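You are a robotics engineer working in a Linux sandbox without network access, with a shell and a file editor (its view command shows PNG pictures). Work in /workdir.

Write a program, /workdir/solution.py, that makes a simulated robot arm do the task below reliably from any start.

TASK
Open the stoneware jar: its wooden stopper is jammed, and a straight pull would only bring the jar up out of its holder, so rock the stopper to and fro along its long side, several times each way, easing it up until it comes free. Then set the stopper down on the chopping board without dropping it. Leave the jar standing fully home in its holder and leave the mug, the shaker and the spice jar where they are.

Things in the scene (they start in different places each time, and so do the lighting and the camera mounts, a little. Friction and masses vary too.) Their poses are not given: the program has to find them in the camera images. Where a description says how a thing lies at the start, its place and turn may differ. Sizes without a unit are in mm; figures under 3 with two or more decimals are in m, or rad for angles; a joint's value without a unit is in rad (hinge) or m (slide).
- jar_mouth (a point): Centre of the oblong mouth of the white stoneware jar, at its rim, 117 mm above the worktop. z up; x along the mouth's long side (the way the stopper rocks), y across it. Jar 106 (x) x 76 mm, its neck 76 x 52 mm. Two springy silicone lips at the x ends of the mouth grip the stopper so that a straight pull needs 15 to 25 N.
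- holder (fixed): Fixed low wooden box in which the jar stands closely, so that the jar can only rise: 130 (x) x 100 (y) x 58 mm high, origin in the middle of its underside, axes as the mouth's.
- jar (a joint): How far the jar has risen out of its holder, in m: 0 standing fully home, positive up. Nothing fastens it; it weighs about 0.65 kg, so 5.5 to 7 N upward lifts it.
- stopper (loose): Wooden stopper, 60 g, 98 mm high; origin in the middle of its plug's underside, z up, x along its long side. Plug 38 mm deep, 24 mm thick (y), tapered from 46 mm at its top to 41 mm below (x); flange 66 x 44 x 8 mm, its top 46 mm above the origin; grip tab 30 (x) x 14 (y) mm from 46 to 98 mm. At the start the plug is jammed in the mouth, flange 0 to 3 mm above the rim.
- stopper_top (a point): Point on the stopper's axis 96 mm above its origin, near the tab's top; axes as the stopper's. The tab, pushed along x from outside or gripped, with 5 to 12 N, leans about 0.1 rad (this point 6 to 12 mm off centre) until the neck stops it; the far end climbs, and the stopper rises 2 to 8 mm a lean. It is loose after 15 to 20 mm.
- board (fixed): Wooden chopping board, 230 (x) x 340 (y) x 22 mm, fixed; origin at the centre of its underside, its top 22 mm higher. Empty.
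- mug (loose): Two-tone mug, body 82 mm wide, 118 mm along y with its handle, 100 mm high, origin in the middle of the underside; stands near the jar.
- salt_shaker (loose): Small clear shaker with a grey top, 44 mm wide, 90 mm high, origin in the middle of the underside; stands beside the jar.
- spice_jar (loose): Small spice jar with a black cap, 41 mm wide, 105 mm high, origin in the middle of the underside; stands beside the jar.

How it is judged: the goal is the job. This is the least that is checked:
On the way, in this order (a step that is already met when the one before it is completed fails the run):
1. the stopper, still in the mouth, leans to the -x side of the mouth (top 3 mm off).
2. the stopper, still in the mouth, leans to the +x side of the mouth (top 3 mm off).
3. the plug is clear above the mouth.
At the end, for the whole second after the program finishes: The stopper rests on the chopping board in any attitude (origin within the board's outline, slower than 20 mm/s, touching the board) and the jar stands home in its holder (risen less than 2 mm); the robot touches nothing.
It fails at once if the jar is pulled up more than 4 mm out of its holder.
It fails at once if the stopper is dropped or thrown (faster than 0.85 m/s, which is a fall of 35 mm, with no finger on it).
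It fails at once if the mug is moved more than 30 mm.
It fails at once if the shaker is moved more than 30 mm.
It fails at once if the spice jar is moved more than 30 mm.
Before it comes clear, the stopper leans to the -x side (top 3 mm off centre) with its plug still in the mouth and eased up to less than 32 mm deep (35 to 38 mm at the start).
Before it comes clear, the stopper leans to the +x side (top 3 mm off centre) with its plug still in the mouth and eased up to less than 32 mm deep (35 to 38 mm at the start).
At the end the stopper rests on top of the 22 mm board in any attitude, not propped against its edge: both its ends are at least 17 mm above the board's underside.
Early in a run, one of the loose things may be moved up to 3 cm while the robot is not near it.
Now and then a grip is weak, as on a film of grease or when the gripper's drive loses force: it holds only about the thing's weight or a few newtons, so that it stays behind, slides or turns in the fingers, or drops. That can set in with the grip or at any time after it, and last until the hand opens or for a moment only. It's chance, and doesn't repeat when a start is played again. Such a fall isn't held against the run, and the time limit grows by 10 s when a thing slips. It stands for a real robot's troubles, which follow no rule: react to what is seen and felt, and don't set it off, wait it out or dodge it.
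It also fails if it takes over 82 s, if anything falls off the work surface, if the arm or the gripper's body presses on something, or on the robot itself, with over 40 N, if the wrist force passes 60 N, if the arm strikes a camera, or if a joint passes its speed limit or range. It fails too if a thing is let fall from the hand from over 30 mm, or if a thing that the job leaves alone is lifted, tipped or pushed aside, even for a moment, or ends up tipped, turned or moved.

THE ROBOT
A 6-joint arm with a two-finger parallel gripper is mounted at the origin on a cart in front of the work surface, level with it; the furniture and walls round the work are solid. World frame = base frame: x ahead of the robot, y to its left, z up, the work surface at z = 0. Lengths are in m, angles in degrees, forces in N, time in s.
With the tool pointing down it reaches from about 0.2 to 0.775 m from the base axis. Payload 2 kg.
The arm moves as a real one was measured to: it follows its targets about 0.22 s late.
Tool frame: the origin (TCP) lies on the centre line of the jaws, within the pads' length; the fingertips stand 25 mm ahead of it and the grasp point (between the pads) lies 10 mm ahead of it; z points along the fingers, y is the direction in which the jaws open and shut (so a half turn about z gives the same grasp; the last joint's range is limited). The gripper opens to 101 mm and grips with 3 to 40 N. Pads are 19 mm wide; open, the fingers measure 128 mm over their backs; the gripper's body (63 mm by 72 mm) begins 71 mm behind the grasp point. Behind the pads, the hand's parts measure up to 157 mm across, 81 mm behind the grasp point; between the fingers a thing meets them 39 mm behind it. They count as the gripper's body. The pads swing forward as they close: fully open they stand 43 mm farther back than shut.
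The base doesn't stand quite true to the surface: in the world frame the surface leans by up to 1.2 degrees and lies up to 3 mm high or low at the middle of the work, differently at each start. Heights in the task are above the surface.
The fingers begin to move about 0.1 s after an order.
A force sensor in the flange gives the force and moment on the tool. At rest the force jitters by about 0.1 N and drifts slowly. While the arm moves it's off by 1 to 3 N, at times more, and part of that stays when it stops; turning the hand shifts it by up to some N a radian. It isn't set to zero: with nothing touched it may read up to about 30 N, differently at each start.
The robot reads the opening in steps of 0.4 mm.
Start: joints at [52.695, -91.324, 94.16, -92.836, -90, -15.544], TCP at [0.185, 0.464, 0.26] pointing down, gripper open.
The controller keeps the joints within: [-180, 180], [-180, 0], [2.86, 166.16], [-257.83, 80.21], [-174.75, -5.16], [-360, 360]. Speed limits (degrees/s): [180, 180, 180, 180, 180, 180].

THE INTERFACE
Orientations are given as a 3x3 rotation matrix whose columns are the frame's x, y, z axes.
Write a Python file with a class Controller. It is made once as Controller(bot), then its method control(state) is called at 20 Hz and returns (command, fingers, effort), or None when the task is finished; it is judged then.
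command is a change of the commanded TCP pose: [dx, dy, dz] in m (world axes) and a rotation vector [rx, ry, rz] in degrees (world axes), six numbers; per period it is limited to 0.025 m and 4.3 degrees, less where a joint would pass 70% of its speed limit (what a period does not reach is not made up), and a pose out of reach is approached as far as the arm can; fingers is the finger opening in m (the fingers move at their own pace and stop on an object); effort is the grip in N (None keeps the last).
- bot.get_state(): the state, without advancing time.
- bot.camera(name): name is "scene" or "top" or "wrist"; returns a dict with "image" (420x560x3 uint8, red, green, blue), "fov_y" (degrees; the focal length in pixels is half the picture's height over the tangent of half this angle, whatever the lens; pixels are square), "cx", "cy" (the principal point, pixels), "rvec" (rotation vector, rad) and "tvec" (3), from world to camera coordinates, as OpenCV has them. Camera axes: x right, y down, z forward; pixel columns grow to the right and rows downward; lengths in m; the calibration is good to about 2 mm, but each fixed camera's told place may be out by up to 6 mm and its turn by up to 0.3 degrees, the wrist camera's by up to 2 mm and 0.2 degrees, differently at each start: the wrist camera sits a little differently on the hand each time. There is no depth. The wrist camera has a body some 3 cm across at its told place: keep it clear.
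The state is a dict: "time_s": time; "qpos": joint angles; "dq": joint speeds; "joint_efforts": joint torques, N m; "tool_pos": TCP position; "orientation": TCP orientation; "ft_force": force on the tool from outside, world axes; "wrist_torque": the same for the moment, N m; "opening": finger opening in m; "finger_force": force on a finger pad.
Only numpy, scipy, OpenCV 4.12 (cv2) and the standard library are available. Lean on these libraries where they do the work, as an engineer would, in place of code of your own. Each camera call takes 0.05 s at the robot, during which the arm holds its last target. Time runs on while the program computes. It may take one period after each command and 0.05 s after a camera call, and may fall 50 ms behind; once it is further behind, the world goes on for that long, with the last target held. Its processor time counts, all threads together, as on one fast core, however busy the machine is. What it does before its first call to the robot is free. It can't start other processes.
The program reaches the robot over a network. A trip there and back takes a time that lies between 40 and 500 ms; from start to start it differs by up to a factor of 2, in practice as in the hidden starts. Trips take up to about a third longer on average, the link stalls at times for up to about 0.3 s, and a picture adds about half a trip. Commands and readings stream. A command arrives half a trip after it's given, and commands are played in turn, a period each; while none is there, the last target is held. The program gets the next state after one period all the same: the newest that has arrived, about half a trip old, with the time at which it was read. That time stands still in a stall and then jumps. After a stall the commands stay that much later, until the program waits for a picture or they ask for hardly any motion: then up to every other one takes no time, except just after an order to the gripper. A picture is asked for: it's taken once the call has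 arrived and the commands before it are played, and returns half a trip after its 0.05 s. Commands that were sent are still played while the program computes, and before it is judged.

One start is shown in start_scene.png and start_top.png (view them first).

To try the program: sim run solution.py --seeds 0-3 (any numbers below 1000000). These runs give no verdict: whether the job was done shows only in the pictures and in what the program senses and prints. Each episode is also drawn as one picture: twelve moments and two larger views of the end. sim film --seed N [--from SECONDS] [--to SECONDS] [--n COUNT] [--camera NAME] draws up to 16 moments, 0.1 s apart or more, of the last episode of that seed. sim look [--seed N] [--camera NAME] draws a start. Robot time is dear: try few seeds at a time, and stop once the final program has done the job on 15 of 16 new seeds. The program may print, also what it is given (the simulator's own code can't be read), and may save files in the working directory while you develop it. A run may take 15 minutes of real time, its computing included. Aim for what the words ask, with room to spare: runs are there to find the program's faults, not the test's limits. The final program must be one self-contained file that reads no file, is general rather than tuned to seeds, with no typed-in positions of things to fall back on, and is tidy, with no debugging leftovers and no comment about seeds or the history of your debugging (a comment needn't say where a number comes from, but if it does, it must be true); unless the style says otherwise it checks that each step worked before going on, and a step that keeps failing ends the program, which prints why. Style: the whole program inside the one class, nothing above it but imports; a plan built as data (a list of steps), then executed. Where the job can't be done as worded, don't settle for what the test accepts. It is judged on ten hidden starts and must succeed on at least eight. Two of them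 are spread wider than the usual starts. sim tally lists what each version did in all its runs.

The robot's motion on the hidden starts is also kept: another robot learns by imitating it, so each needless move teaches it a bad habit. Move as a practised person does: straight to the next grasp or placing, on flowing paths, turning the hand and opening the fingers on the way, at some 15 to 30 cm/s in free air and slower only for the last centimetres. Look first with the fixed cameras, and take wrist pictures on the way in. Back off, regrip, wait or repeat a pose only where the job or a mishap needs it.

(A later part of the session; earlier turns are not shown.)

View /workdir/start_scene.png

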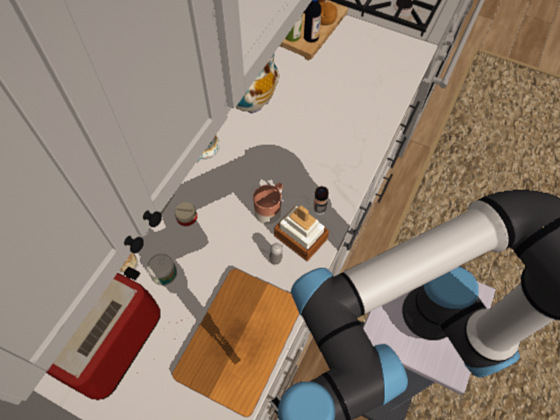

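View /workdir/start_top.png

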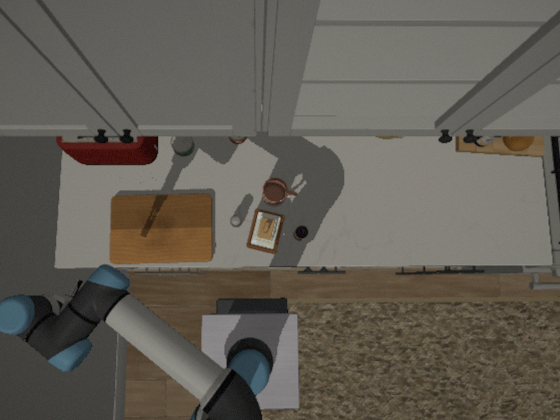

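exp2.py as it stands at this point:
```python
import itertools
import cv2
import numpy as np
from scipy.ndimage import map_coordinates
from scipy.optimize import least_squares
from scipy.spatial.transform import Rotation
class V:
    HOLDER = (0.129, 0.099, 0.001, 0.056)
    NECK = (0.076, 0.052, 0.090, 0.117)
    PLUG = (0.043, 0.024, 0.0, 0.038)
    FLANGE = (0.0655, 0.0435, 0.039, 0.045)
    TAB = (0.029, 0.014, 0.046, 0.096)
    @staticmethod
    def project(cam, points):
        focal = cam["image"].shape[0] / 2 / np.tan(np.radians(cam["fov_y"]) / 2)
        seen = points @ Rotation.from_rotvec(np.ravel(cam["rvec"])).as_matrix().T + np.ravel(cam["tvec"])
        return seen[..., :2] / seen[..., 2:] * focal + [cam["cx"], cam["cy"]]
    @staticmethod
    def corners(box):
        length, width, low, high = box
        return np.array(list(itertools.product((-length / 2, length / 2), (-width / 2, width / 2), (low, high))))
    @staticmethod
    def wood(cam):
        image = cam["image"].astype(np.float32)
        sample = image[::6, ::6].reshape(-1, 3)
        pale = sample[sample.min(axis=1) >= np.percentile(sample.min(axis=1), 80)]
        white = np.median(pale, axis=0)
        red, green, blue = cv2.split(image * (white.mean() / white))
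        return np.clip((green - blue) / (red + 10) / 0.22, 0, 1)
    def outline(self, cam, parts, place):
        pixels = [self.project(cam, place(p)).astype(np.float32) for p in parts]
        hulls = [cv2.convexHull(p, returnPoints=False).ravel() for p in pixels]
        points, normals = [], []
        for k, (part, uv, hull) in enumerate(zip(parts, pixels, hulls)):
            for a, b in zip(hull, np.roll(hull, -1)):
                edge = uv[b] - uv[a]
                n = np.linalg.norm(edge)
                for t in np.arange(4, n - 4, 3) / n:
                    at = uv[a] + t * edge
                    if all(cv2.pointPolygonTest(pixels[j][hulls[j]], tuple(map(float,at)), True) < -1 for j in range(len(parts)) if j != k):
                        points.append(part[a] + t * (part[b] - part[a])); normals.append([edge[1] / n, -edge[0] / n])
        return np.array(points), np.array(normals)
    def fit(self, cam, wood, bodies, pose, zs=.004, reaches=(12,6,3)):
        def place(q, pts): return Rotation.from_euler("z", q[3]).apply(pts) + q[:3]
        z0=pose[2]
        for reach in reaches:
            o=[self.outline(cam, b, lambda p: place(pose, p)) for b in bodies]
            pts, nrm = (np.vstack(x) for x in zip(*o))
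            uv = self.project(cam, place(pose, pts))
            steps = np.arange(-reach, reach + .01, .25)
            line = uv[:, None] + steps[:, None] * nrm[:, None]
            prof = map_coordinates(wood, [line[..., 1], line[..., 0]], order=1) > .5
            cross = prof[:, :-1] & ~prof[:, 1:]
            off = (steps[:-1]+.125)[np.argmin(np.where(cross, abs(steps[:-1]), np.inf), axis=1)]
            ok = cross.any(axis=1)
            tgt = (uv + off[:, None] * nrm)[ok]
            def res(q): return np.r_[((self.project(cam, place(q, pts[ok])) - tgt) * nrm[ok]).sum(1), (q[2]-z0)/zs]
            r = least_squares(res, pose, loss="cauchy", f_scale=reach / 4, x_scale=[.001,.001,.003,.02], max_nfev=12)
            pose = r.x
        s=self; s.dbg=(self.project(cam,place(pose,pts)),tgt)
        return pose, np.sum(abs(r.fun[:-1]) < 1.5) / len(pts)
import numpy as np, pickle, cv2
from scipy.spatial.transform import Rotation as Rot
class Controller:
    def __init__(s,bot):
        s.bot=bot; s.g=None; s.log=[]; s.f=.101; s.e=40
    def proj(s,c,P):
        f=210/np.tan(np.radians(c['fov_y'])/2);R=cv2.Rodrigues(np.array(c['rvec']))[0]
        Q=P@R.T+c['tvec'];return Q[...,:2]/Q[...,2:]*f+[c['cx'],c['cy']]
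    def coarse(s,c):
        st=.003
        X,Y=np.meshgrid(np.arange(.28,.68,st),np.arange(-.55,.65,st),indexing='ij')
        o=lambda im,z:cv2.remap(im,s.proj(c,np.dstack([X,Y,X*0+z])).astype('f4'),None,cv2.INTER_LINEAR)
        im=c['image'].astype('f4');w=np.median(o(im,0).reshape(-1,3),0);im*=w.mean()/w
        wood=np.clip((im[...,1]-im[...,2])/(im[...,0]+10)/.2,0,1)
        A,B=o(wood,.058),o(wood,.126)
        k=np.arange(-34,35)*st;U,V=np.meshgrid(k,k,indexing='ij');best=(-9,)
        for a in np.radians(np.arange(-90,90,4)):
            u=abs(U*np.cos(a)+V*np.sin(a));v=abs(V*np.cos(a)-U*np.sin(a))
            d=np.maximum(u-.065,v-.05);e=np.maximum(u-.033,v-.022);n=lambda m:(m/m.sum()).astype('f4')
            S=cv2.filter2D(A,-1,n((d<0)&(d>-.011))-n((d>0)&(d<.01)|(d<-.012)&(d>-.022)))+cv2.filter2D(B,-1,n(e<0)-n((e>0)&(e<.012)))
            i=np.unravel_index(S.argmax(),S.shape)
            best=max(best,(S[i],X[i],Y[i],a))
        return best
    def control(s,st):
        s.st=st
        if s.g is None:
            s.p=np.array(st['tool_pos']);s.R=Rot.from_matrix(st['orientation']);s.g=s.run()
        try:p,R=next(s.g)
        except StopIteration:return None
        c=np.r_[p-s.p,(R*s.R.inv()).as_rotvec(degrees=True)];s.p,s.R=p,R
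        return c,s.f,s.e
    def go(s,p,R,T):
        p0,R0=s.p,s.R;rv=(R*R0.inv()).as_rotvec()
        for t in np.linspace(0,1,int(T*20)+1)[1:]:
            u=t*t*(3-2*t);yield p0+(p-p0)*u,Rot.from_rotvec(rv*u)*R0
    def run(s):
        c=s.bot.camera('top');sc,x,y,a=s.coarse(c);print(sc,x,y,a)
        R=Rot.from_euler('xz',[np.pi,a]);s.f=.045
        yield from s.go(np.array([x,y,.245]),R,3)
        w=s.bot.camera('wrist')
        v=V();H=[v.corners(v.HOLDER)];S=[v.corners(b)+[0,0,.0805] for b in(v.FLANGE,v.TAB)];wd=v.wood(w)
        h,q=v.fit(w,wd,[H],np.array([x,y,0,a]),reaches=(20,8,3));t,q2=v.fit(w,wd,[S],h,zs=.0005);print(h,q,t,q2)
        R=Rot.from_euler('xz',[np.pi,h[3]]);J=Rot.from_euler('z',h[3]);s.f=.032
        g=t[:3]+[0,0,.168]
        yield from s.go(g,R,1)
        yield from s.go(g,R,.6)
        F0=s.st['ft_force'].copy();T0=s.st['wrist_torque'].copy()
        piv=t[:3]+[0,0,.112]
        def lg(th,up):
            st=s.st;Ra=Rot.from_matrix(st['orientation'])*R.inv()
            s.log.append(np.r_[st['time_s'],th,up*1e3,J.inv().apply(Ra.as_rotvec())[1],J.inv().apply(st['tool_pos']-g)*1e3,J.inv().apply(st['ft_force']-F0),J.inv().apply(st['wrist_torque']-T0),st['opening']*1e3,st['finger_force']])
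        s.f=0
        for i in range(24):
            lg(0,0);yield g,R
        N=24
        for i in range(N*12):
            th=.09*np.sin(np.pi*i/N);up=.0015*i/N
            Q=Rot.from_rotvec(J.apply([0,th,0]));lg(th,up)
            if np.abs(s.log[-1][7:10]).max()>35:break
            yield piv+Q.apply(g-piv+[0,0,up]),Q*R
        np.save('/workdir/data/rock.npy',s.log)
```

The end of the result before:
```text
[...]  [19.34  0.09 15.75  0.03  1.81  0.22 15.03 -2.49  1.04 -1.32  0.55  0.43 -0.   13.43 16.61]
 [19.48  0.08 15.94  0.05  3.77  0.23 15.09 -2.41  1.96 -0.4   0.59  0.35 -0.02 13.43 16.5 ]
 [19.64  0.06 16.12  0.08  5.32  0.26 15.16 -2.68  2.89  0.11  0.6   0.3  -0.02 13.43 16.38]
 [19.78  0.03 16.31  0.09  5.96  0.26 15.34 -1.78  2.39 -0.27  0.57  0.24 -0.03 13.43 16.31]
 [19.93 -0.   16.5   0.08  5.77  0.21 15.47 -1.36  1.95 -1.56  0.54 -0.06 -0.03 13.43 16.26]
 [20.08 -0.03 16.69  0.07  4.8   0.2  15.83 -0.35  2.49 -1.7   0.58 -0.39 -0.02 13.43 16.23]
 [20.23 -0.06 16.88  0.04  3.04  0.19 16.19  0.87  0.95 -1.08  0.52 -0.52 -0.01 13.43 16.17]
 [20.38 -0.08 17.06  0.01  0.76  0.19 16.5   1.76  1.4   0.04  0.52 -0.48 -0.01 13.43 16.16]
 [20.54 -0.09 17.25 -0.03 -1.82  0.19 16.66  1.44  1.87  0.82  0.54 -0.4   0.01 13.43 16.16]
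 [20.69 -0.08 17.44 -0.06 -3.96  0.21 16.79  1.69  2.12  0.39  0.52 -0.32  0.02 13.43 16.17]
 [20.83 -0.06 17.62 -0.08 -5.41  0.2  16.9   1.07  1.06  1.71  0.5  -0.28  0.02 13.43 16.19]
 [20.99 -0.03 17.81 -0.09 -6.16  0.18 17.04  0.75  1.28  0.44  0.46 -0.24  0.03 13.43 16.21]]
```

```bash
cd /workdir; sim film --seed 0 --from 6 --to 22 --n 12 --camera wrist
```

View /workdir/pics/film_14_0.png

```text
picture: /workdir/pics/part_0_0.png
```

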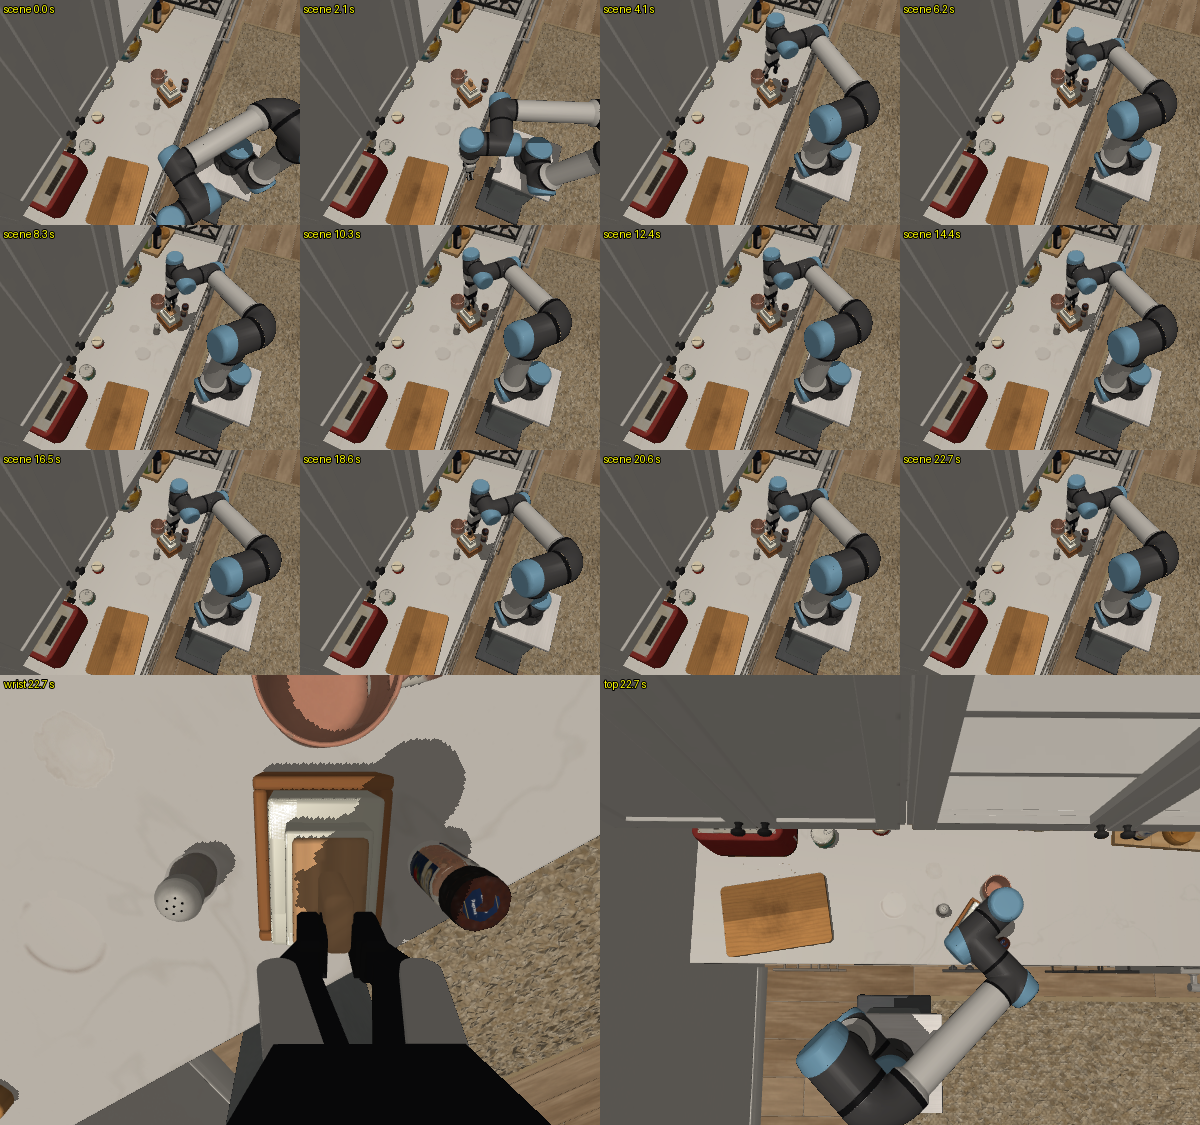

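View /workdir/pics/part_0_0.png

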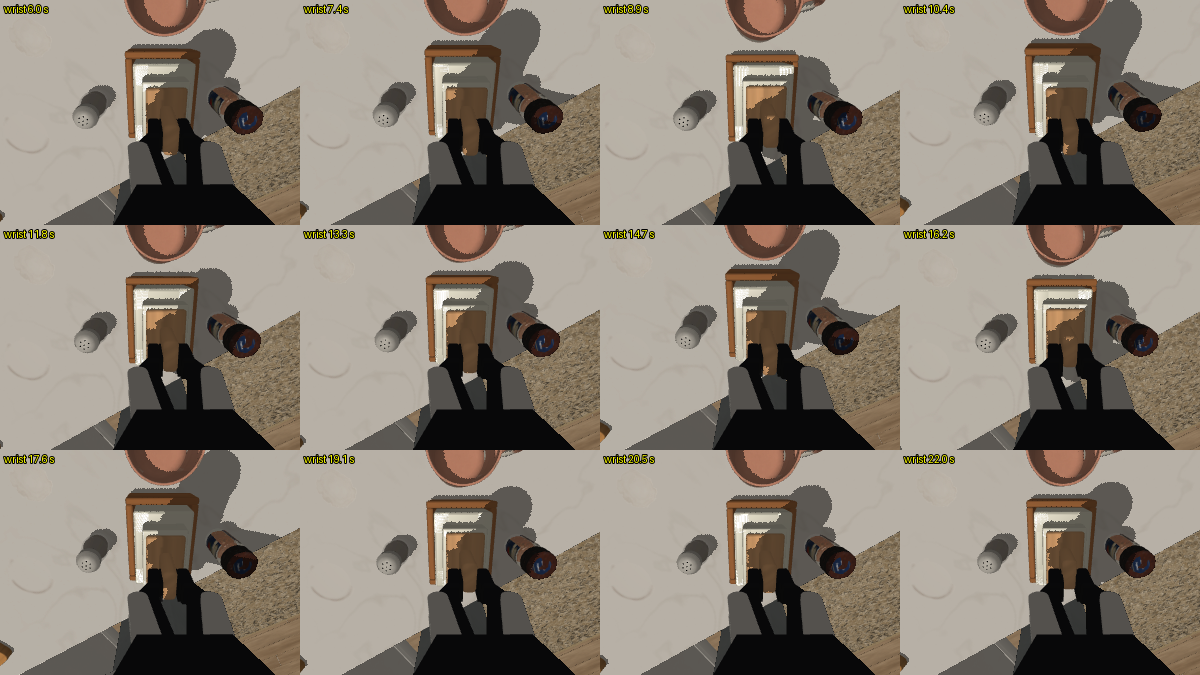

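```bash
cd /workdir; python3 - <<'E'
e=open('exp2.py').read()
e=e.replace("        N=24\n","""        def pic():
            w=s.bot.camera('wrist');wd=v.wood(w);pp=t.copy();pp[2]+=s.p[2]-g[2]
            print(s.p[2]-g[2],v.fit(w,wd,[S],pp,zs=.05),v.fit(w,wd,[H],h))
            pickle.dump(dict(w=w,st=s.st,h=h,t=t),open('/workdir/data/held_%d.pkl'%(s.st['time_s']*100),'wb'))
        pic()
        N=24
""").replace("N*12","N*14")+"        yield from s.go(s.p,R,.5)\n        pic()\n"
open('exp2.py','w').write(e)
E
sim run exp2.py --seeds 0; python3 -c "
import numpy as np
np.set_printoptions(precision=2,suppress=True,linewidth=200,threshold=99999)
print(np.load('data/rock.npy')[::4])"
```

```text
seed 0: ran (26.14 s, 0.29 s of it while the program computed)
  peaks (forces smoothed over 0.04 s; joint_speed as a share of its limit): {'wrist_N': 7.34, 'joint_speed': 0.37}
  printed:
    1.2516625 0.43900000000000017 -0.2589999999999998 -0.5934119456780721
    [ 4.35047964e-01 -2.60875132e-01  2.75371379e-04 -5.81286428e-01] 0.8206896551724138 [ 0.43434288 -0.26139543 -0.00105034 -0.5819719 ] 1.0
    0.0 (array([ 0.43359646, -0.26103444, -0.00074277, -0.58149144]), np.float64(0.6581196581196581)) (array([ 0.4345929 , -0.26052547,  0.0011429 , -0.58239979]), np.float64(0.8021978021978022))
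    0.02093219135802671 (array([ 0.43262955, -0.26107721,  0.01963757, -0.57731523]), np.float64(0.7008547008547008)) (array([ 0.43470635, -0.26048647,  0.00115615, -0.58184632]), np.float64(0.7965116279069767))
seed 0 drawn, picture: /workdir/pics/film_15_0.png
1 run
[[ 5.42  0.    0.    0.   -0.01  0.05  0.3   0.    0.    0.    0.    0.    0.   31.94  0.  ]
 [ 5.62  0.    0.   -0.   -0.01  0.02  0.07 -0.25  0.29  0.16 -0.    0.   -0.   31.94  0.  ]
 [ 5.83  0.    0.   -0.   -0.02  0.06  0.02  0.11  0.   -0.22  0.   -0.   -0.01 18.51  0.  ]
 [ 6.03  0.    0.   -0.    0.01  0.24  0.05  0.54  1.57  0.77  0.57  0.01 -0.03 13.07 35.41]
 [ 6.22  0.    0.   -0.    0.02  0.23  0.06  0.33  1.33  0.34  0.57  0.01 -0.03 13.07 35.42]
 [ 6.42  0.    0.   -0.   -0.02  0.25  0.02  0.43  1.6   0.44  0.57  0.01 -0.02 13.07 35.41]
 [ 6.63  0.    0.   -0.    0.01  0.23  0.05  0.21  1.59  0.83  0.57  0.01 -0.03 13.07 35.42]
 [ 7.13  0.04  0.25 -0.   -0.01  0.24  0.05  0.24  1.33  0.46  0.58  0.01 -0.03 13.07 35.42]
 [ 7.34  0.08  0.5   0.01  0.34  0.28 -0.02  0.37  1.09 -1.5   0.54 -0.07 -0.05 13.07 35.2 ]
 [ 7.55  0.09  0.75  0.04  2.46  0.22  0.38 -1.24  2.88  1.65  0.65  0.15 -0.04 13.07 35.62]
 [ 7.74  0.08  1.    0.07  4.16  0.21  0.48 -2.22  2.61  1.36  0.61  0.15 -0.04 13.07 35.72]
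 [ 7.93  0.04  1.25  0.08  4.86  0.24  0.81 -3.14  2.97  4.82  0.68  0.79 -0.04 13.07 36.33]
 [ 8.15  0.    1.5   0.08  4.35  0.2   0.86 -0.92  1.8   0.09  0.52  0.05 -0.01 13.07 35.5 ]
 [ 8.35 -0.04  1.75  0.05  2.72  0.19  1.2   0.49  0.4   1.89  0.52  0.06 -0.02 13.07 35.65]
 [ 8.55 -0.08  2.    0.    0.38  0.15  1.59  0.48  1.64  0.68  0.48  0.03 -0.01 13.07 35.61]
 [ 8.74 -0.09  2.25 -0.04 -2.05  0.15  1.76  1.34  1.56  0.98  0.41  0.06 -0.   13.07 35.5 ]
 [ 8.94 -0.08  2.5  -0.07 -4.04  0.12  1.93  1.15  0.49  2.64  0.39  0.02 -0.   13.07 35.79]
 [ 9.14 -0.05  2.75 -0.09 -4.87  0.14  2.19  1.08  0.78  2.37  0.35  0.07 -0.01 13.07 35.73]
 [ 9.35 -0.    3.   -0.08 -4.49  0.18  2.23  1.67  1.36 -1.52  0.32 -0.01 -0.02 13.07 35.2 ]
 [ 9.54  0.04  3.25 -0.05 -2.95  0.13  2.52  0.1   0.87 -0.21  0.3  -0.02 -0.03 13.07 35.46]
 [ 9.75  0.08  3.5  -0.01 -0.49  0.11  3.08 -1.23  0.15  2.92  0.35  0.19 -0.01 13.07 35.93]
 [ 9.94  0.09  3.75  0.03  1.85  0.09  3.3  -1.98  1.21  3.92  0.37  0.22 -0.02 13.07 36.03]
 [10.15  0.08  4.    0.07  4.06  0.12  3.46 -1.85  2.27  2.5   0.35  0.17 -0.03 13.07 35.99]
 [10.35  0.04  4.25  0.08  5.09  0.1   3.6  -1.2   0.37  1.    0.25  0.05 -0.03 13.07 35.69]
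 [10.55  0.    4.5   0.08  4.75  0.07  3.67 -0.64  0.88 -1.04  0.17 -0.13 -0.   13.07 35.42]
 [10.75 -0.04  4.75  0.05  3.28  0.07  3.99 -0.01  0.07  0.84  0.18 -0.07 -0.   13.07 35.5 ]
 [10.94 -0.08  5.    0.02  1.03  0.03  4.47  1.42  0.56  1.01  0.2  -0.03 -0.01 13.07 35.8 ]
 [11.15 -0.09  5.25 -0.03 -1.77  0.08  4.73  0.31  0.21  1.44  0.17  0.1  -0.01 13.07 35.77]
 [11.34 -0.08  5.5  -0.07 -3.8   0.04  5.03 -0.32  0.74  3.48  0.21  0.2   0.01 13.07 35.95]
 [11.54 -0.05  5.75 -0.08 -5.05  0.05  5.13  1.35  0.65  1.45  0.14  0.04 -0.01 13.07 35.67]
 [11.75 -0.    6.   -0.08 -4.94  0.08  5.2   2.    0.08 -0.94  0.08 -0.01 -0.02 13.07 35.24]
 [11.95  0.05  6.25 -0.05 -3.47  0.07  5.38  1.55  0.99 -2.08  0.1  -0.04 -0.03 13.07 35.21]
 [12.15  0.08  6.5  -0.01 -0.75  0.01  6.07 -0.09  0.92  1.06  0.14  0.13 -0.02 13.07 35.7 ]
 [12.34  0.09  6.75  0.03  1.91 -0.01  6.34 -1.33  0.89  1.06  0.13  0.   -0.01 13.07 35.58]
 [12.53  0.08  7.    0.06  4.13  0.04  6.5  -2.35  1.85  4.09  0.19  0.31 -0.01 13.07 36.12]
 [12.74  0.04  7.25  0.08  5.34  0.01  6.65 -1.23  0.86  3.74  0.17  0.09 -0.01 13.07 36.12]
 [12.95  0.    7.5   0.08  5.05  0.01  6.75 -0.28 -0.01 -0.83  0.03 -0.17 -0.01 13.07 35.47]
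 [13.14 -0.04  7.75  0.06  3.53 -0.02  6.93  1.78 -0.15 -1.14  0.01 -0.31  0.   13.07 35.4 ]
 [13.35 -0.08  8.    0.01  0.96 -0.04  7.5   0.37  0.23  3.72  0.06  0.1   0.   13.07 35.94]
 [13.55 -0.09  8.25 -0.03 -1.8  -0.    7.79  0.57  0.87  2.97  0.1   0.01 -0.01 13.07 35.89]
 [13.74 -0.08  8.5  -0.07 -3.99  0.02  8.04  1.39  0.64  4.47  0.11  0.13 -0.01 13.07 35.99]
 [13.93 -0.05  8.75 -0.08 -5.21 -0.    8.21  0.74  0.21  2.65  0.02 -0.02 -0.02 13.07 35.77]
 [14.14 -0.    9.   -0.08 -5.17  0.02  8.34 -0.13  0.62  0.36  0.01  0.14 -0.01 13.07 35.53]
 [14.35  0.04  9.25 -0.05 -3.56  0.01  8.53 -0.6   0.39  1.43  0.03  0.15 -0.02 13.07 35.58]
 [14.54  0.08  9.5  -0.02 -1.01 -0.01  9.   -2.74 -0.35  2.97  0.02  0.6  -0.01 13.07 35.87]
 [14.74  0.09  9.75  0.03  1.88 -0.01  9.28 -2.7  -0.1   2.83  0.05  0.61 -0.01 13.07 35.93]
 [14.94  0.08 10.    0.06  4.29 -0.02  9.43 -2.43 -0.17  3.24  0.07  0.52 -0.01 13.07 36.05]
 [15.15  0.05 10.25  0.08  5.57 -0.    9.62 -3.55 -0.61  2.05 -0.    0.42  0.   13.07 35.96]
 [15.33  0.   10.5   0.08  5.38 -0.01  9.71 -0.74 -0.28 -0.69 -0.08 -0.17 -0.   13.07 35.54]
 [15.53 -0.04 10.75  0.06  3.82 -0.02  9.97  1.37 -0.76 -1.96 -0.09 -0.45 -0.   13.07 35.36]
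 [15.75 -0.08 11.    0.01  1.13 -0.05 10.62  2.15  0.41  2.11  0.01 -0.2   0.   13.07 35.84]
 [15.95 -0.09 11.25 -0.03 -1.75 -0.03 10.96  1.17  0.99  2.8   0.03 -0.2  -0.   13.07 35.92]
 [16.14 -0.08 11.5  -0.07 -4.14 -0.05 11.07  1.84  0.23  1.46 -0.06 -0.18 -0.01 13.07 35.61]
 [16.33 -0.05 11.75 -0.08 -5.36 -0.02 11.33  0.58 -0.31  5.34  0.   -0.   -0.02 13.07 35.94]
 [16.54 -0.   12.   -0.08 -5.35 -0.01 11.38  0.29  0.02  1.85 -0.03  0.11 -0.02 13.07 35.73]
 [16.74  0.04 12.25 -0.06 -3.86 -0.03 11.65 -2.94  0.39  3.13 -0.01  0.72 -0.01 13.07 35.86]
 [16.95  0.08 12.5  -0.02 -1.1  -0.02 12.02 -2.32 -0.78  3.47 -0.03  0.79 -0.01 13.07 35.97]
 [17.14  0.09 12.75  0.03  1.84 -0.03 12.25 -2.03  0.94  1.34 -0.03  0.38 -0.   13.07 35.64]
 [17.34  0.08 13.    0.06  4.4  -0.02 12.42 -2.09 -0.35  1.42 -0.06  0.54  0.   13.07 35.74]
 [17.55  0.05 13.25  0.08  5.77 -0.04 12.58 -1.73 -0.61  0.37 -0.09  0.32 -0.   13.07 35.71]
 [17.75  0.   13.5   0.08  5.53 -0.05 12.61 -1.   -0.57 -2.92 -0.15 -0.26  0.01 13.07 35.28]
 [17.94 -0.05 13.75  0.06  4.06 -0.04 12.96  1.44  0.37 -0.08 -0.07 -0.51  0.   13.07 35.34]
 [18.13 -0.08 14.    0.02  1.48 -0.06 13.45  0.44  0.18  0.22 -0.03 -0.23 -0.01 13.07 35.54]
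 [18.34 -0.09 14.25 -0.03 -1.77 -0.03 13.7   1.47 -0.86  0.43 -0.06 -0.15 -0.03 13.07 35.54]
 [18.55 -0.08 14.5  -0.07 -4.46 -0.02 13.88  0.62  0.33  1.99 -0.   -0.09 -0.01 13.07 35.5 ]
 [18.75 -0.05 14.75 -0.08 -5.77 -0.03 14.11  0.52 -0.24  1.55 -0.04 -0.05 -0.02 13.07 35.53]
 [18.95 -0.   15.   -0.08 -5.68  0.01 14.27  0.78  0.18 -0.69 -0.07  0.07 -0.03 13.07 35.48]
 [19.14  0.04 15.25 -0.06 -4.04 -0.   14.55 -0.04 -0.25 -0.28 -0.01  0.03 -0.01 13.07 35.42]
 [19.35  0.08 15.5  -0.02 -1.06  0.01 14.88  0.   -0.74 -2.15 -0.03 -0.07 -0.   13.07 35.36]
 [19.53  0.09 15.75  0.03  1.83  0.02 15.07  0.28  0.67 -0.75  0.04 -0.18 -0.01 13.07 35.36]
 [19.74  0.08 16.    0.06  4.63  0.   15.21 -0.41 -0.11 -1.01  0.01 -0.26  0.   13.07 35.36]
 [19.94  0.05 16.25  0.08  6.06  0.02 15.38 -0.37  0.27 -1.02  0.01 -0.23  0.01 13.07 35.36]
 [20.14 -0.   16.5   0.08  5.85  0.   15.51  0.35  0.02 -2.   -0.03 -0.44  0.01 13.07 35.25]
 [20.34 -0.04 16.75  0.06  4.16  0.01 16.    0.89 -0.37 -0.94 -0.02 -0.23  0.   13.07 35.31]
 [20.55 -0.08 17.    0.02  1.14 -0.01 16.37  0.78  0.05 -1.17  0.   -0.1  -0.01 13.07 35.31]
 [20.75 -0.09 17.25 -0.03 -2.09  0.04 16.61 -0.34 -0.13  0.03  0.02  0.04 -0.   13.07 35.31]
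 [20.95 -0.08 17.5  -0.06 -4.78 -0.01 16.72 -0.09  0.2  -0.14  0.01  0.09 -0.01 13.07 35.31]
 [21.14 -0.04 17.75 -0.08 -6.1   0.   16.99  0.09  0.31  0.7   0.01  0.08 -0.01 13.07 35.31]
 [21.35 -0.   18.   -0.08 -5.95  0.06 17.18  0.09  0.08  0.64  0.03  0.09 -0.   13.07 35.32]
 [21.54  0.04 18.25 -0.06 -4.24  0.01 17.51 -0.49  0.3  -0.29  0.01  0.12 -0.   13.07 35.32]
 [21.75  0.08 18.5  -0.02 -1.13  0.03 17.89 -0.96  2.26 -0.63  0.06  0.05  0.01 13.07 35.32]
 [21.94  0.09 18.75  0.03  2.02 -0.01 18.08 -0.47  1.06 -0.09  0.02 -0.04  0.   13.07 35.32]
 [22.15  0.08 19.    0.07  4.86  0.01 18.18 -0.46  0.41 -1.81  0.   -0.15 -0.01 13.07 35.32]
 [22.35  0.05 19.25  0.08  6.27  0.01 18.34 -0.67  0.94 -1.54  0.01 -0.19  0.   13.07 35.32]
 [22.54  0.   19.5   0.08  6.06 -0.   18.51  0.23  0.4  -1.7  -0.   -0.24  0.   13.07 35.31]
 [22.74 -0.04 19.75  0.06  4.27  0.02 18.93  0.2   0.21 -0.85  0.   -0.14 -0.   13.07 35.32]
 [22.94 -0.08 20.    0.02  1.29  0.04 19.31 -0.31  0.55 -0.38  0.01 -0.05 -0.01 13.07 35.31]
 [23.15 -0.09 20.25 -0.03 -2.18  0.   19.61 -0.1   0.76 -1.09  0.01  0.07 -0.   13.07 35.31]
 [23.35 -0.08 20.5  -0.06 -4.99  0.03 19.71  0.17  0.85 -0.2   0.02  0.16 -0.   13.07 35.33]
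 [23.54 -0.04 20.75 -0.08 -6.39  0.02 19.93  0.1   0.69  0.54  0.02  0.19 -0.01 13.07 35.34]]
```

```bash
cd /workdir; cat > solution.py <<'E'
import itertools
from collections import deque

import cv2
import numpy as np
from scipy.ndimage import map_coordinates
from scipy.optimize import least_squares
from scipy.spatial.transform import Rotation, Slerp


class Controller:
    """Rocks the stopper out of the jar and sets it down on the chopping board.

    A step of the plan is a generator. It yields one hand target (position,
    rotation) a period and returns None if it worked, or else what went wrong.
    A thing's pose is [x, y, z, yaw, lean], lean being about its own y axis.
    Units are m, rad, N and s.
    """

    PERIOD = 0.05
    MAX_TRIES = 4

    # Boxes (length, width, bottom, top), trimmed a little for their rounded edges.
    BOARD = (0.229, 0.339, 0.002, 0.020)
    HOLDER = (0.129, 0.099, 0.001, 0.056)
    PLUG = (0.042, 0.024, 0.0, 0.038)
    FLANGE = (0.0655, 0.0435, 0.039, 0.045)
    TAB = (0.029, 0.014, 0.046, 0.096)

    # Heights above the worktop.
    BOARD_TOP = 0.022
    RIM = 0.117
    LIPS = 0.112
    SEATED = 0.0805         # the plug's underside when jammed,
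    LOOSE = 0.100           # when the lips have let go of it,
    ROCKED_OUT = 0.103      # where the rocking ends,
    CARRIED = 0.150         # and on its way over the other things
    HOVER = 0.240           # the TCP when looking at the stopper

    GRIP_HEIGHT = 0.087     # the TCP above the plug's underside
    HAND_TILT = -0.09       # keeps the wrist back from the wall cupboards
    JAW_GAP = 0.020         # opening beyond the width to be gripped
    FIRM_GRIP = 40.0

    LEAN = 0.10
    SWING_TIME = 0.9
    CLIMB = 0.013           # rise per radian rocked
    PULL_LIMIT = 4.5        # less than the jar's weight
    TOUCH = 3.0

    def __init__(self, bot):
        self.bot = bot
        self.state = None
        self.position = self.rotation = self.fingers = None
        self.forces = deque(maxlen=4)
        self.force_zero = np.zeros(3)
        self.board = self.holder = self.stopper = None
        self.shape = [self.corners(box) for box in (self.PLUG, self.FLANGE, self.TAB)]
        self.grip_point = np.array([0.0, 0.0, self.GRIP_HEIGHT])
        self.grip_width = self.TAB[1]
        self.run = self.execute(self.build_plan())

    # ------------------------------------------------------------------ plan

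    def build_plan(self):
        return [
            {"step": self.survey, "back_to": self.survey},
            {"step": self.approach, "back_to": self.approach},
            {"step": self.grasp, "remedy": self.let_go_and_look, "back_to": self.grasp},
            {"step": self.rock_loose, "remedy": self.let_go_and_look, "back_to": self.grasp},
            {"step": self.carry, "remedy": self.find_stopper, "back_to": self.grasp},
            {"step": self.set_down, "remedy": self.find_stopper, "back_to": self.grasp},
            {"step": self.withdraw, "remedy": self.find_stopper, "back_to": self.grasp},
        ]

    def execute(self, plan):
        steps = [entry["step"] for entry in plan]
        failures = [0] * len(plan)
        index = 0
        while index < len(plan):
            entry = plan[index]
            trouble = yield from entry["step"]()
            if trouble is None:
                index += 1
                continue
            print(f"{entry['step'].__name__}: {trouble}")
            failures[index] += 1
            if failures[index] < self.MAX_TRIES:
                trouble = (yield from entry["remedy"]()) if "remedy" in entry else None
            if trouble is not None:
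                print(f"Giving up: {trouble}")
                return
            index = steps.index(entry["back_to"])
        print("The jar is open and the stopper is on the board.")

    def control(self, state):
        self.state = state
        self.forces.append(np.array(state["ft_force"]))
        if self.position is None:
            self.position = np.array(state["tool_pos"])
            self.rotation = Rotation.from_matrix(state["orientation"])
            self.fingers = state["opening"]
        target = next(self.run, None)
        if target is None:
            return None
        position, rotation = target
        turn = (rotation * self.rotation.inv()).as_rotvec(degrees=True)
        command = np.r_[position - self.position, turn]
        self.position, self.rotation = position, rotation
        return command, self.fingers, self.FIRM_GRIP

    # ----------------------------------------------------------------- steps

    def survey(self):
        """Find the holder and the board in the top camera's picture."""
        view = self.look("top")
        flange_top = self.SEATED + self.FLANGE[3]
        self.holder, holder_match = self.search(
            view, [(self.HOLDER, self.HOLDER[3]), (self.FLANGE, flange_top)], 0.004)
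        board, board_match = self.search(view, [(self.BOARD, self.BOARD_TOP)], 0.008)
        if min(holder_match, board_match) < 0.35:
            yield from self.hold(0.2)
            return "the jar or the board is not to be seen"
        self.board, _ = self.fit(view, "wood", [self.corners(self.BOARD)], board, 0.001, reach=6)

    def approach(self):
        """Move over the jar and measure the holder and the stopper from close by."""
        self.fingers = self.grip_width + self.JAW_GAP
        yield from self.glide([np.r_[self.holder[:2], self.HOVER]], self.hand_rotation(self.holder[3]))
        view = self.look("wrist")
        holder, holder_match = self.fit(view, "wood", [self.corners(self.HOLDER)], self.holder, 0.004, reach=24)
        seated = holder + [0, 0, self.SEATED, 0, 0]
        stopper, stopper_match = self.fit(view, "wood", self.shape[1:], seated, 0.001)
        if min(holder_match, stopper_match) < 0.5:
            return "the wrist camera does not see the stoppered jar"
        self.holder, self.stopper = holder, stopper

    def grasp(self):
        """Pinch the tab, zeroing the force sensor just before the pads touch it."""
        yield from self.glide([self.place(self.stopper, self.grip_point)], self.hand_rotation(self.stopper[3]))
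        yield from self.hold(0.1)
        self.fingers = 0.0
        for _ in range(self.periods(2.0)):
            if self.state["opening"] > self.grip_width + 0.008:
                self.force_zero = np.mean(self.forces, axis=0)
            elif self.grip_is_firm():
                return None
            yield self.position, self.rotation
        return "no firm grip on the tab"

    def rock_loose(self):
        """Rock the stopper about the lips, easing it up without lifting the jar."""
        mouth = Rotation.from_euler("z", self.holder[3])
        across = mouth.apply([0, 1, 0])
        height = self.stopper[2] - self.holder[2]
        pivot = self.place(self.stopper, [0, 0, self.LIPS - height])
        lever, gripped = self.position - pivot, self.rotation
        lean = first_lean = self.stopper[4]
        shift = np.zeros(3)
        side = 1 if lean < -0.03 else -1
        for swing in range(20):
            last = height + shift[2] + self.CLIMB * abs(lean) >= self.ROCKED_OUT
            # The flange meets the rim at a smaller lean while the plug is fully home.
            goal = 0.0 if last else side * self.LEAN * (1.0 if swing else 0.75)
            duration = self.SWING_TIME * np.sqrt(abs(goal - lean) / (2 * self.LEAN))
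            phases = np.linspace(0, np.pi, self.periods(duration) + 1)[1:]
            for angle in lean + (goal - lean) * (1 - np.cos(phases)) / 2:
                if not self.grip_is_firm():
                    self.stopper[:3] += shift
                    return "the grip has gone weak"
                force = self.force()
                ease = np.clip((self.PULL_LIMIT + force[2]) / 1.5, 0, 1)
                shift[2] += ease * self.CLIMB * abs(angle - lean)
                sideways = force @ across
                shift += across * 5e-6 * (sideways - np.clip(sideways, -1.5, 1.5))
                lean = angle
                turn = Rotation.from_rotvec(across * (lean - first_lean))
                yield pivot + shift + turn.apply(lever + [0, 0, shift[2]]) - [0, 0, shift[2]], turn * gripped
            if last:
                break
            side = -side
        expected = np.r_[pivot + shift - [0, 0, self.LIPS - height], self.stopper[3], lean]
        self.stopper, match = self.fit(self.look("wrist"), "wood", self.shape[1:], expected, 0.02)
        if match < 0.5 or self.stopper[2] - self.holder[2] < self.LOOSE:
            return "the stopper has not come up with the hand"

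    def carry(self):
        """Lift the stopper clear and take it over the other things to the board."""
        offset = self.position - self.stopper[:3]
        ends = self.place(self.board, [[0, -0.05, 0], [0, 0.05, 0]])[:, :2]
        start = self.stopper[:2]
        spot = min(ends, key=lambda end: np.linalg.norm(end - start))
        heading = (spot - start) / np.linalg.norm(spot - start)
        path = np.array([[*start, self.CARRIED + 0.01],
                         [*(spot - 0.04 * heading), self.CARRIED],
                         [*spot, self.BOARD_TOP + 0.03]])
        for target in self.glide(path + offset, self.rotation):
            self.stopper[:3] = self.state["tool_pos"] - offset
            if self.hand_is_empty():
                return "the stopper has slipped out of the fingers"
            yield target
        self.stopper[:3] = path[-1]

    def set_down(self):
        """Lower the stopper, slowing as it nears the board, until the board is felt."""
        view = self.look("wrist")
        board, match = self.fit(view, "wood", [self.corners(self.BOARD)], self.board, 0.006, reach=24)
        if match > 0.4:
            self.board = board
        gap = self.stopper[2] - self.board[2] - self.BOARD_TOP
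        self.force_zero = np.mean(self.forces, axis=0)
        speed = 0.0
        while gap > -0.012:
            if self.force()[2] > self.TOUCH:
                return None
            speed = min(speed + 0.015, max(0.004, 4 * gap))
            gap -= speed * self.PERIOD
            yield self.position - [0, 0, speed * self.PERIOD], self.rotation

    def withdraw(self):
        """Let go, rise clear of the tab and see that the stopper is on the board."""
        self.fingers = self.grip_width + 2 * self.JAW_GAP
        yield from self.hold(0.25)
        yield from self.glide([self.position + [0, 0, 0.07]], self.rotation)
        view = self.look("wrist")

    def let_go_and_look(self):
        """Leave the stopper in the mouth and see how it sits, for a fresh grip."""
        self.fingers = self.grip_width + self.JAW_GAP
        yield from self.hold(0.5)
        view = self.look("wrist")
        self.stopper, match = self.fit(view, "wood", self.shape[1:], self.stopper, 0.02, 0.1, reach=24)

    def find_stopper(self):
        yield from self.hold(0.1)
        return "lost"

    # ---------------------------------------------------------- motion, touch

    def periods(self, duration):
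        return max(1, int(np.ceil(duration / self.PERIOD - 1e-9)))

    def hold(self, duration):
        for _ in range(self.periods(duration)):
            yield self.position, self.rotation

    def glide(self, waypoints, rotation, speed=0.30, acceleration=0.6):
        """Follow the waypoints in one motion, rounding corners and turning on the way."""
        points = np.vstack([self.position, waypoints])
        path = [points[0]]
        for before, corner, after in zip(points, points[1:], points[2:]):
            legs = [leg * min(0.5, 0.06 / max(np.linalg.norm(leg), 1e-9))
                    for leg in (before - corner, after - corner)]
            path += [corner + (1 - t) ** 2 * legs[0] + t ** 2 * legs[1] for t in np.linspace(0, 1, 12)]
        path = np.array(path + [points[-1]])
        along = np.r_[0, np.cumsum(np.linalg.norm(np.diff(path, axis=0), axis=1))]
        travel = max(along[-1], 0.25 * (rotation * self.rotation.inv()).magnitude(), 1e-4)
        ramp = min(speed / acceleration, np.sqrt(travel / acceleration))
        duration = ramp + travel / (ramp * acceleration)
        times = np.linspace(0, duration, 2 * self.periods(duration) + 1)[1::2]
        pace = 1 - np.cos(np.pi * np.minimum(np.minimum(times, duration - times) / ramp, 1))
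        turning = Slerp([0, 1], Rotation.concatenate([self.rotation, rotation]))
        for share in np.minimum(np.cumsum(pace) / pace.sum(), 1):
            yield np.array([np.interp(share * along[-1], along, axis) for axis in path.T]), turning(share)

    def hand_rotation(self, yaw):
        return Rotation.from_euler("xyz", [np.pi, self.HAND_TILT, yaw])

    def force(self):
        return np.mean(self.forces, axis=0) - self.force_zero

    def hand_is_empty(self):
        return self.state["opening"] < self.TAB[1] / 2

    def grip_is_firm(self):
        return not self.hand_is_empty() and self.state["finger_force"] > 0.65 * self.FIRM_GRIP

    # ---------------------------------------------------------------- vision

    @staticmethod
    def corners(box):
        length, width, bottom, top = box
        return np.array(list(itertools.product((-length / 2, length / 2), (-width / 2, width / 2), (bottom, top))))

    @staticmethod
    def place(pose, points):
        """A thing's own points in world coordinates."""
        return Rotation.from_euler("yz", [pose[4], pose[3]]).apply(points) + pose[:3]

    @staticmethod
    def project(view, points):
        seen = points @ view["matrix"][:, :3].T + view["matrix"][:, 3]
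        return seen[..., :2] / seen[..., 2:]

    def look(self, name):
        """Take a picture; return its projection matrix and maps of what its pixels show."""
        camera = self.bot.camera(name)
        image = camera["image"].astype(np.float32)
        focal = image.shape[0] / 2 / np.tan(np.radians(camera["fov_y"]) / 2)
        lens = np.array([[focal, 0, camera["cx"]], [0, focal, camera["cy"]], [0, 0, 1]])
        turn = Rotation.from_rotvec(np.ravel(camera["rvec"])).as_matrix()
        sample = image[::6, ::6].reshape(-1, 3)
        paleness = sample.min(axis=1)
        white = np.median(sample[paleness >= np.percentile(paleness, 90)], axis=0)
        red, green, blue = cv2.split(image * (white.mean() / white))
        black = red < 32
        return {
            "matrix": lens @ np.c_[turn, np.ravel(camera["tvec"])],
            "wood": np.clip((green - blue) / (red + 10) / 0.22, 0, 1) * ~black,
            "hand": cv2.dilate(black.astype(np.uint8), np.ones((5, 5), np.uint8)),
        }

    def search(self, view, layers, cell):
        """Find, anywhere in reach, a stack of wooden rectangles given as (box, height)."""
        x, y = np.mgrid[0.2:0.78:cell, -0.7:0.7:cell]
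        plans = []
        for _, height in layers:
            pixels = self.project(view, np.dstack([x, y, np.full_like(x, height)]))
            plans.append(cv2.remap(view["wood"], pixels.astype(np.float32), None, cv2.INTER_LINEAR))
        best_pose, best_match = None, -np.inf
        for yaw in np.radians(np.arange(-90, 90, 6)):
            match = 0
            for plan, (box, _) in zip(plans, layers):
                size = int(np.hypot(*box[:2]) / 2 / cell) + 5
                u, v = np.mgrid[-size:size + 1, -size:size + 1] * cell
                beyond = np.maximum(abs(u * np.cos(yaw) + v * np.sin(yaw)) - box[0] / 2,
                                    abs(v * np.cos(yaw) - u * np.sin(yaw)) - box[1] / 2)
                inside, outside = abs(beyond + 1.5 * cell) < 1.5 * cell, abs(beyond - 1.5 * cell) < 1.5 * cell
                match += cv2.filter2D(plan, -1, inside / inside.sum() - outside / outside.sum()) / len(layers)
            peak = np.unravel_index(match.argmax(), match.shape)
            if match[peak] > best_match:
                best_pose, best_match = np.array([x[peak], y[peak], 0, yaw, 0]), match[peak]
        return best_pose, best_match

    def outline(self, view, parts, pose):
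        """Points on the visible outline of a thing of convex parts, and its normals in the picture."""
        pixels = [self.project(view, self.place(pose, part)).astype(np.float32) for part in parts]
        hulls = [cv2.convexHull(part, returnPoints=False).ravel() for part in pixels]
        points, normals = [], []
        for k, (part, seen, hull) in enumerate(zip(parts, pixels, hulls)):
            hidden = view["hand"].copy()
            for other in set(range(len(parts))) - {k}:
                cv2.fillConvexPoly(hidden, np.rint(pixels[other][hulls[other]]).astype(np.int32), 1)
            for a, b in zip(hull, np.roll(hull, -1)):
                edge = seen[b] - seen[a]
                length = max(np.linalg.norm(edge), 1.0)
                along = part[a] + np.outer(np.arange(4, length - 4, 3) / length, part[b] - part[a])
                spots = self.project(view, self.place(pose, along)) if len(along) else np.empty((0, 2))
                along = along[map_coordinates(hidden, spots.T[::-1], order=0, cval=1) == 0]
                points.append(along)
                normals.append(np.tile([edge[1] / length, -edge[0] / length], (len(along), 1)))
        return np.vstack(points), np.vstack(normals)

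    def fit(self, view, colour, parts, guess, height_doubt, lean_doubt=1e-4, reach=12):
        """Fit a thing's outline to the edges of a colour map within `reach` pixels of it.

        Returns the pose and the share of the outline that lies on such edges.
        """
        doubt = np.array([0.02, 0.02, height_doubt, 0.2, lean_doubt])
        pose, match = np.array(guess), 0.0
        while reach >= 3:
            points, normals = self.outline(view, parts, pose)
            if len(points) < 12:
                return pose, 0.0
            pixels = self.project(view, self.place(pose, points))
            offsets = np.arange(-reach, reach + 0.1, 0.25)
            rays = pixels[:, None] + offsets[:, None] * normals[:, None]
            inside = map_coordinates(view[colour], [rays[..., 1], rays[..., 0]], order=1, mode="nearest") > 0.5
            edges = inside[:, :-1] & ~inside[:, 1:]
            found = edges.any(axis=1)
            if found.sum() < 12:
                return pose, 0.0
            nearest = offsets[np.where(edges, abs(offsets[:-1]), np.inf).argmin(axis=1)] + 0.125
            targets = pixels + nearest[:, None] * normals

            def errors(trial):
                misses = (self.project(view, self.place(trial, points)) - targets) * normals
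                return np.r_[misses[found].sum(axis=1), (trial - guess) / doubt]

            result = least_squares(errors, pose, loss="soft_l1", f_scale=reach / 6, x_scale=doubt, max_nfev=10)
            pose, match = result.x, np.sum(abs(result.fun[:-5]) < 1.5) / len(points)
            reach /= 2
        return pose, match
E
cat > dbg_tail.py <<'E'

import pickle
Base=Controller
np.set_printoptions(precision=4,suppress=True,linewidth=200)
class Spy:
    def __init__(s,bot,o): s.bot,s.o=bot,o
    def camera(s,n):
        c=s.bot.camera(n);o=s.o
        if o.key is None:o.key=int(abs(c['tvec'][0])*1e7);print('key',o.key)
        o.pics.append(dict(cam=c,name=n,step=o.step,t=o.state['time_s'],holder=o.holder,board=o.board,stopper=None if o.stopper is None else o.stopper.copy()));return c
class Controller(Base):
    def __init__(s,bot):
        s.key=None;s.pics=[];s.log=[];s.step=''
        for n in 'survey approach grasp rock_loose carry set_down withdraw let_go_and_look find_stopper'.split(): s.wrap(n)
        super().__init__(Spy(bot,s))
    def wrap(s,n):
        f=getattr(s,n)
        def g():
            s.step=n;i=len(s.log);r=yield from f()
            L=np.array([l[1] for l in s.log[i:]])
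            x='' if not len(L) or n not in('rock_loose','set_down','withdraw','carry') else f'F {L[:,7:10].min(0).round(1)} {L[:,7:10].max(0).round(1)} ff {L[:,10].min():.2f} {L[:,10].max():.2f}'
            print(f"{s.state['time_s']:.1f} {n} {x}");return r
        g.__name__=n;setattr(s,n,g)
    def fit(s,v,c,parts,*a,**k):
        r=super().fit(v,c,parts,*a,**k)
        if s.step!='find_stopper' or r[1]>.4:print('   fit',c,len(parts),r[0],round(r[1],2),'dz %.1f'%((r[0][2]-a[0][2])*1e3))
        return r
    def search(s,*a):
        r=super().search(*a);print('   search',r[0],round(float(r[1]),2));return r
    def tamper(s,r): return r
    def control(s,st):
        r=super().control(st)
        s.log.append((s.step,np.r_[st['time_s'],s.position,st['tool_pos'],st['ft_force']-s.force_zero,st['finger_force'],st['opening'],st['wrist_torque']]))
        if r is None: pickle.dump((s.pics,s.log),open(f'/workdir/data/run_{s.key}.pkl','wb'))
        return r if r is None else s.tamper(r)
E
cat solution.py dbg_tail.py > dbg.py; sim run dbg.py --seeds 1-4
```

```text
seed 1: stopped at 6.35 s: the force at the wrist passed 60 N (6.35 s, 0.13 s of it while the program computed)
  peaks (forces smoothed over 0.04 s; joint_speed as a share of its limit): {'wrist_N': 67.0, 'joint_speed': 0.29}
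  printed:
    key 315571
       search [ 0.464  -0.192   0.      0.5236  0.    ] 0.63
       search [0.504  0.34   0.     0.1047 0.    ] 0.88
       fit wood 1 [ 0.5069  0.3435 -0.0004  0.1254  0.    ] 1.0 dz -0.4
    0.0 survey 
       fit wood 1 [ 0.4655 -0.2038 -0.0411  0.5359 -0.    ] 0.66 dz -41.1
       fit wood 2 [ 0.4689 -0.2035  0.08    0.5393  0.    ] 0.86 dz 40.6
    3.3 approach 
    5.0 grasp 
       fit wood 2 [ 0.4683 -0.2032  0.0775  0.5355  0.    ] 0.75 dz -2.5
    5.0 rock_loose F [-1.3  0.6  4.5] [-1.3  0.6  4.5] ff 34.14 34.14
seed 2: ran (33.03 s, 0.15 s of it while the program computed)
  peaks (forces smoothed over 0.04 s; joint_speed as a share of its limit): {'wrist_N': 17.38, 'joint_speed': 0.28}
  printed:
    key 204686
       search [ 0.46   -0.204   0.     -0.5236  0.    ] 0.65
       search [0.448 0.276 0.    0.    0.   ] 0.84
       fit wood 1 [ 0.4457  0.2739  0.0006  0.0284 -0.    ] 1.0 dz 0.6
    0.0 survey 
       fit wood 1 [ 0.4545 -0.2071 -0.0033 -0.4943 -0.    ] 0.93 dz -3.3
       fit wood 2 [ 0.4535 -0.2078  0.0748 -0.4944 -0.    ] 1.0 dz -2.4
    3.3 approach 
    5.1 grasp 
       fit wood 2 [ 0.4523 -0.2075  0.0949 -0.4981  0.    ] 0.95 dz -5.3
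    14.4 rock_loose F [-3.  -1.9 -2.7] [8.5 4.8 7.3] ff 31.69 36.05
    rock_loose: the stopper has not come up with the hand
       fit wood 2 [ 0.4516 -0.2083  0.0883 -0.4912  0.0101] 0.97 dz -6.6
    15.3 let_go_and_look 
    16.6 grasp 
    18.4 rock_loose F [-1.7  0.4 -0.5] [1.2 3.5 5.9] ff 34.28 34.68
    rock_loose: the grip has gone weak
       fit wood 2 [ 0.4505 -0.2081  0.0898 -0.4903  0.0553] 0.96 dz -2.6
    18.9 let_go_and_look 
    20.3 grasp 
       fit wood 2 [ 0.4517 -0.2086  0.098  -0.4973  0.    ] 0.96 dz -2.2
    24.3 rock_loose F [-0.4  0.2 -1.6] [2.4 3.6 4.7] ff 32.31 34.67
    27.0 carry F [-1.4 -2.1 -2.5] [1.6 1.4 2.7] ff 34.64 34.82
       fit wood 1 [ 0.438   0.2723  0.0039  0.0269 -0.    ] 0.88 dz 3.3
    30.1 set_down F [-1.1 -1.5 -1. ] [2.  1.4 3.9] ff 34.82 35.34
    31.1 withdraw F [-2.8 -2.8  0.3] [ 0.9  0.2 19.7] ff 0.00 37.66
    The jar is open and the stopper is on the board.
seed 3: ran (21.77 s, 0.15 s of it while the program computed)
  peaks (forces smoothed over 0.04 s; joint_speed as a share of its limit): {'wrist_N': 27.77, 'joint_speed': 0.3}
  printed:
    key 305289
       search [ 0.444  -0.2     0.      0.1047  0.    ] 0.66
       search [0.448 0.348 0.    0.    0.   ] 0.81
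       fit wood 1 [ 0.4481  0.3503 -0.0001 -0.0526 -0.    ] 1.0 dz -0.1
    0.0 survey 
       fit wood 1 [ 0.447  -0.1978 -0.004   0.0942 -0.    ] 0.86 dz -4.0
       fit wood 2 [ 0.4444 -0.1983  0.0764  0.0917 -0.    ] 1.0 dz -0.1
    3.3 approach 
    5.3 grasp 
       fit wood 2 [ 0.443  -0.1982  0.0992  0.0901  0.    ] 0.97 dz 0.1
    13.7 rock_loose F [-4.8 -1.4 -3.1] [1.7 4.6 9.8] ff 34.21 36.18
    16.7 carry F [-3.1 -2.9 -2.6] [1.2 1.4 2.6] ff 35.29 35.32
       fit wood 1 [ 0.4491  0.357   0.0004 -0.0572 -0.    ] 0.8 dz 0.5
    18.9 set_down F [-2.  -1.1 -2.1] [1.4 1.6 5.9] ff 35.29 36.46
    19.9 withdraw F [-8.8 -2.4 -1.2] [ 1.6  0.6 24.1] ff 0.00 39.17
    The jar is open and the stopper is on the board.
seed 4: ran (25.47 s, 0.21 s of it while the program computed)
  peaks (forces smoothed over 0.04 s; joint_speed as a share of its limit): {'wrist_N': 13.88, 'joint_speed': 0.25}
  printed:
    key 294910
       search [ 0.492  -0.108   0.     -0.5236  0.    ] 0.69
       search [0.472  0.38   0.     0.2094 0.    ] 0.86
       fit wood 1 [ 0.4714  0.3795 -0.0002  0.1957  0.    ] 1.0 dz -0.2
    0.0 survey 
       fit wood 1 [ 0.4981 -0.1082  0.0024 -0.5037  0.    ] 0.97 dz 2.4
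       fit wood 2 [ 0.4984 -0.1077  0.082  -0.5033  0.    ] 1.0 dz -1.0
    3.1 approach 
    4.9 grasp 
    5.6 rock_loose F [-1.5  1.4  5.3] [0.  2.4 9.1] ff 34.38 35.02
    rock_loose: the grip has gone weak
       fit wood 2 [ 0.4972 -0.1074  0.0811 -0.5001  0.0152] 0.88 dz -1.8
    6.1 let_go_and_look 
    7.5 grasp 
       fit wood 2 [ 0.4971 -0.1076  0.1031 -0.506   0.    ] 0.85 dz -3.5
    16.9 rock_loose F [-3.4 -2.  -4.6] [2.  2.5 5.2] ff 32.23 36.14
    19.6 carry F [-2.9 -3.4 -3.4] [1.6 1.1 1.7] ff 35.23 35.23
       fit wood 1 [0.4758 0.3801 0.0009 0.2001 0.    ] 0.88 dz 1.1
    22.8 set_down F [-0.5 -1.6 -0.9] [1.9 1.1 4.9] ff 35.23 35.88
    23.7 withdraw F [-0.5 -2.3 -1.1] [ 0.9  1.  15.4] ff 0.00 37.43
    The jar is open and the stopper is on the board.
seed 1 drawn, picture: /workdir/pics/film_19_1.png
seed 2 drawn, picture: /workdir/pics/film_19_2.png
seed 3 drawn, picture: /workdir/pics/film_19_3.png
seed 4 drawn, picture: /workdir/pics/film_19_4.png
4 run
```

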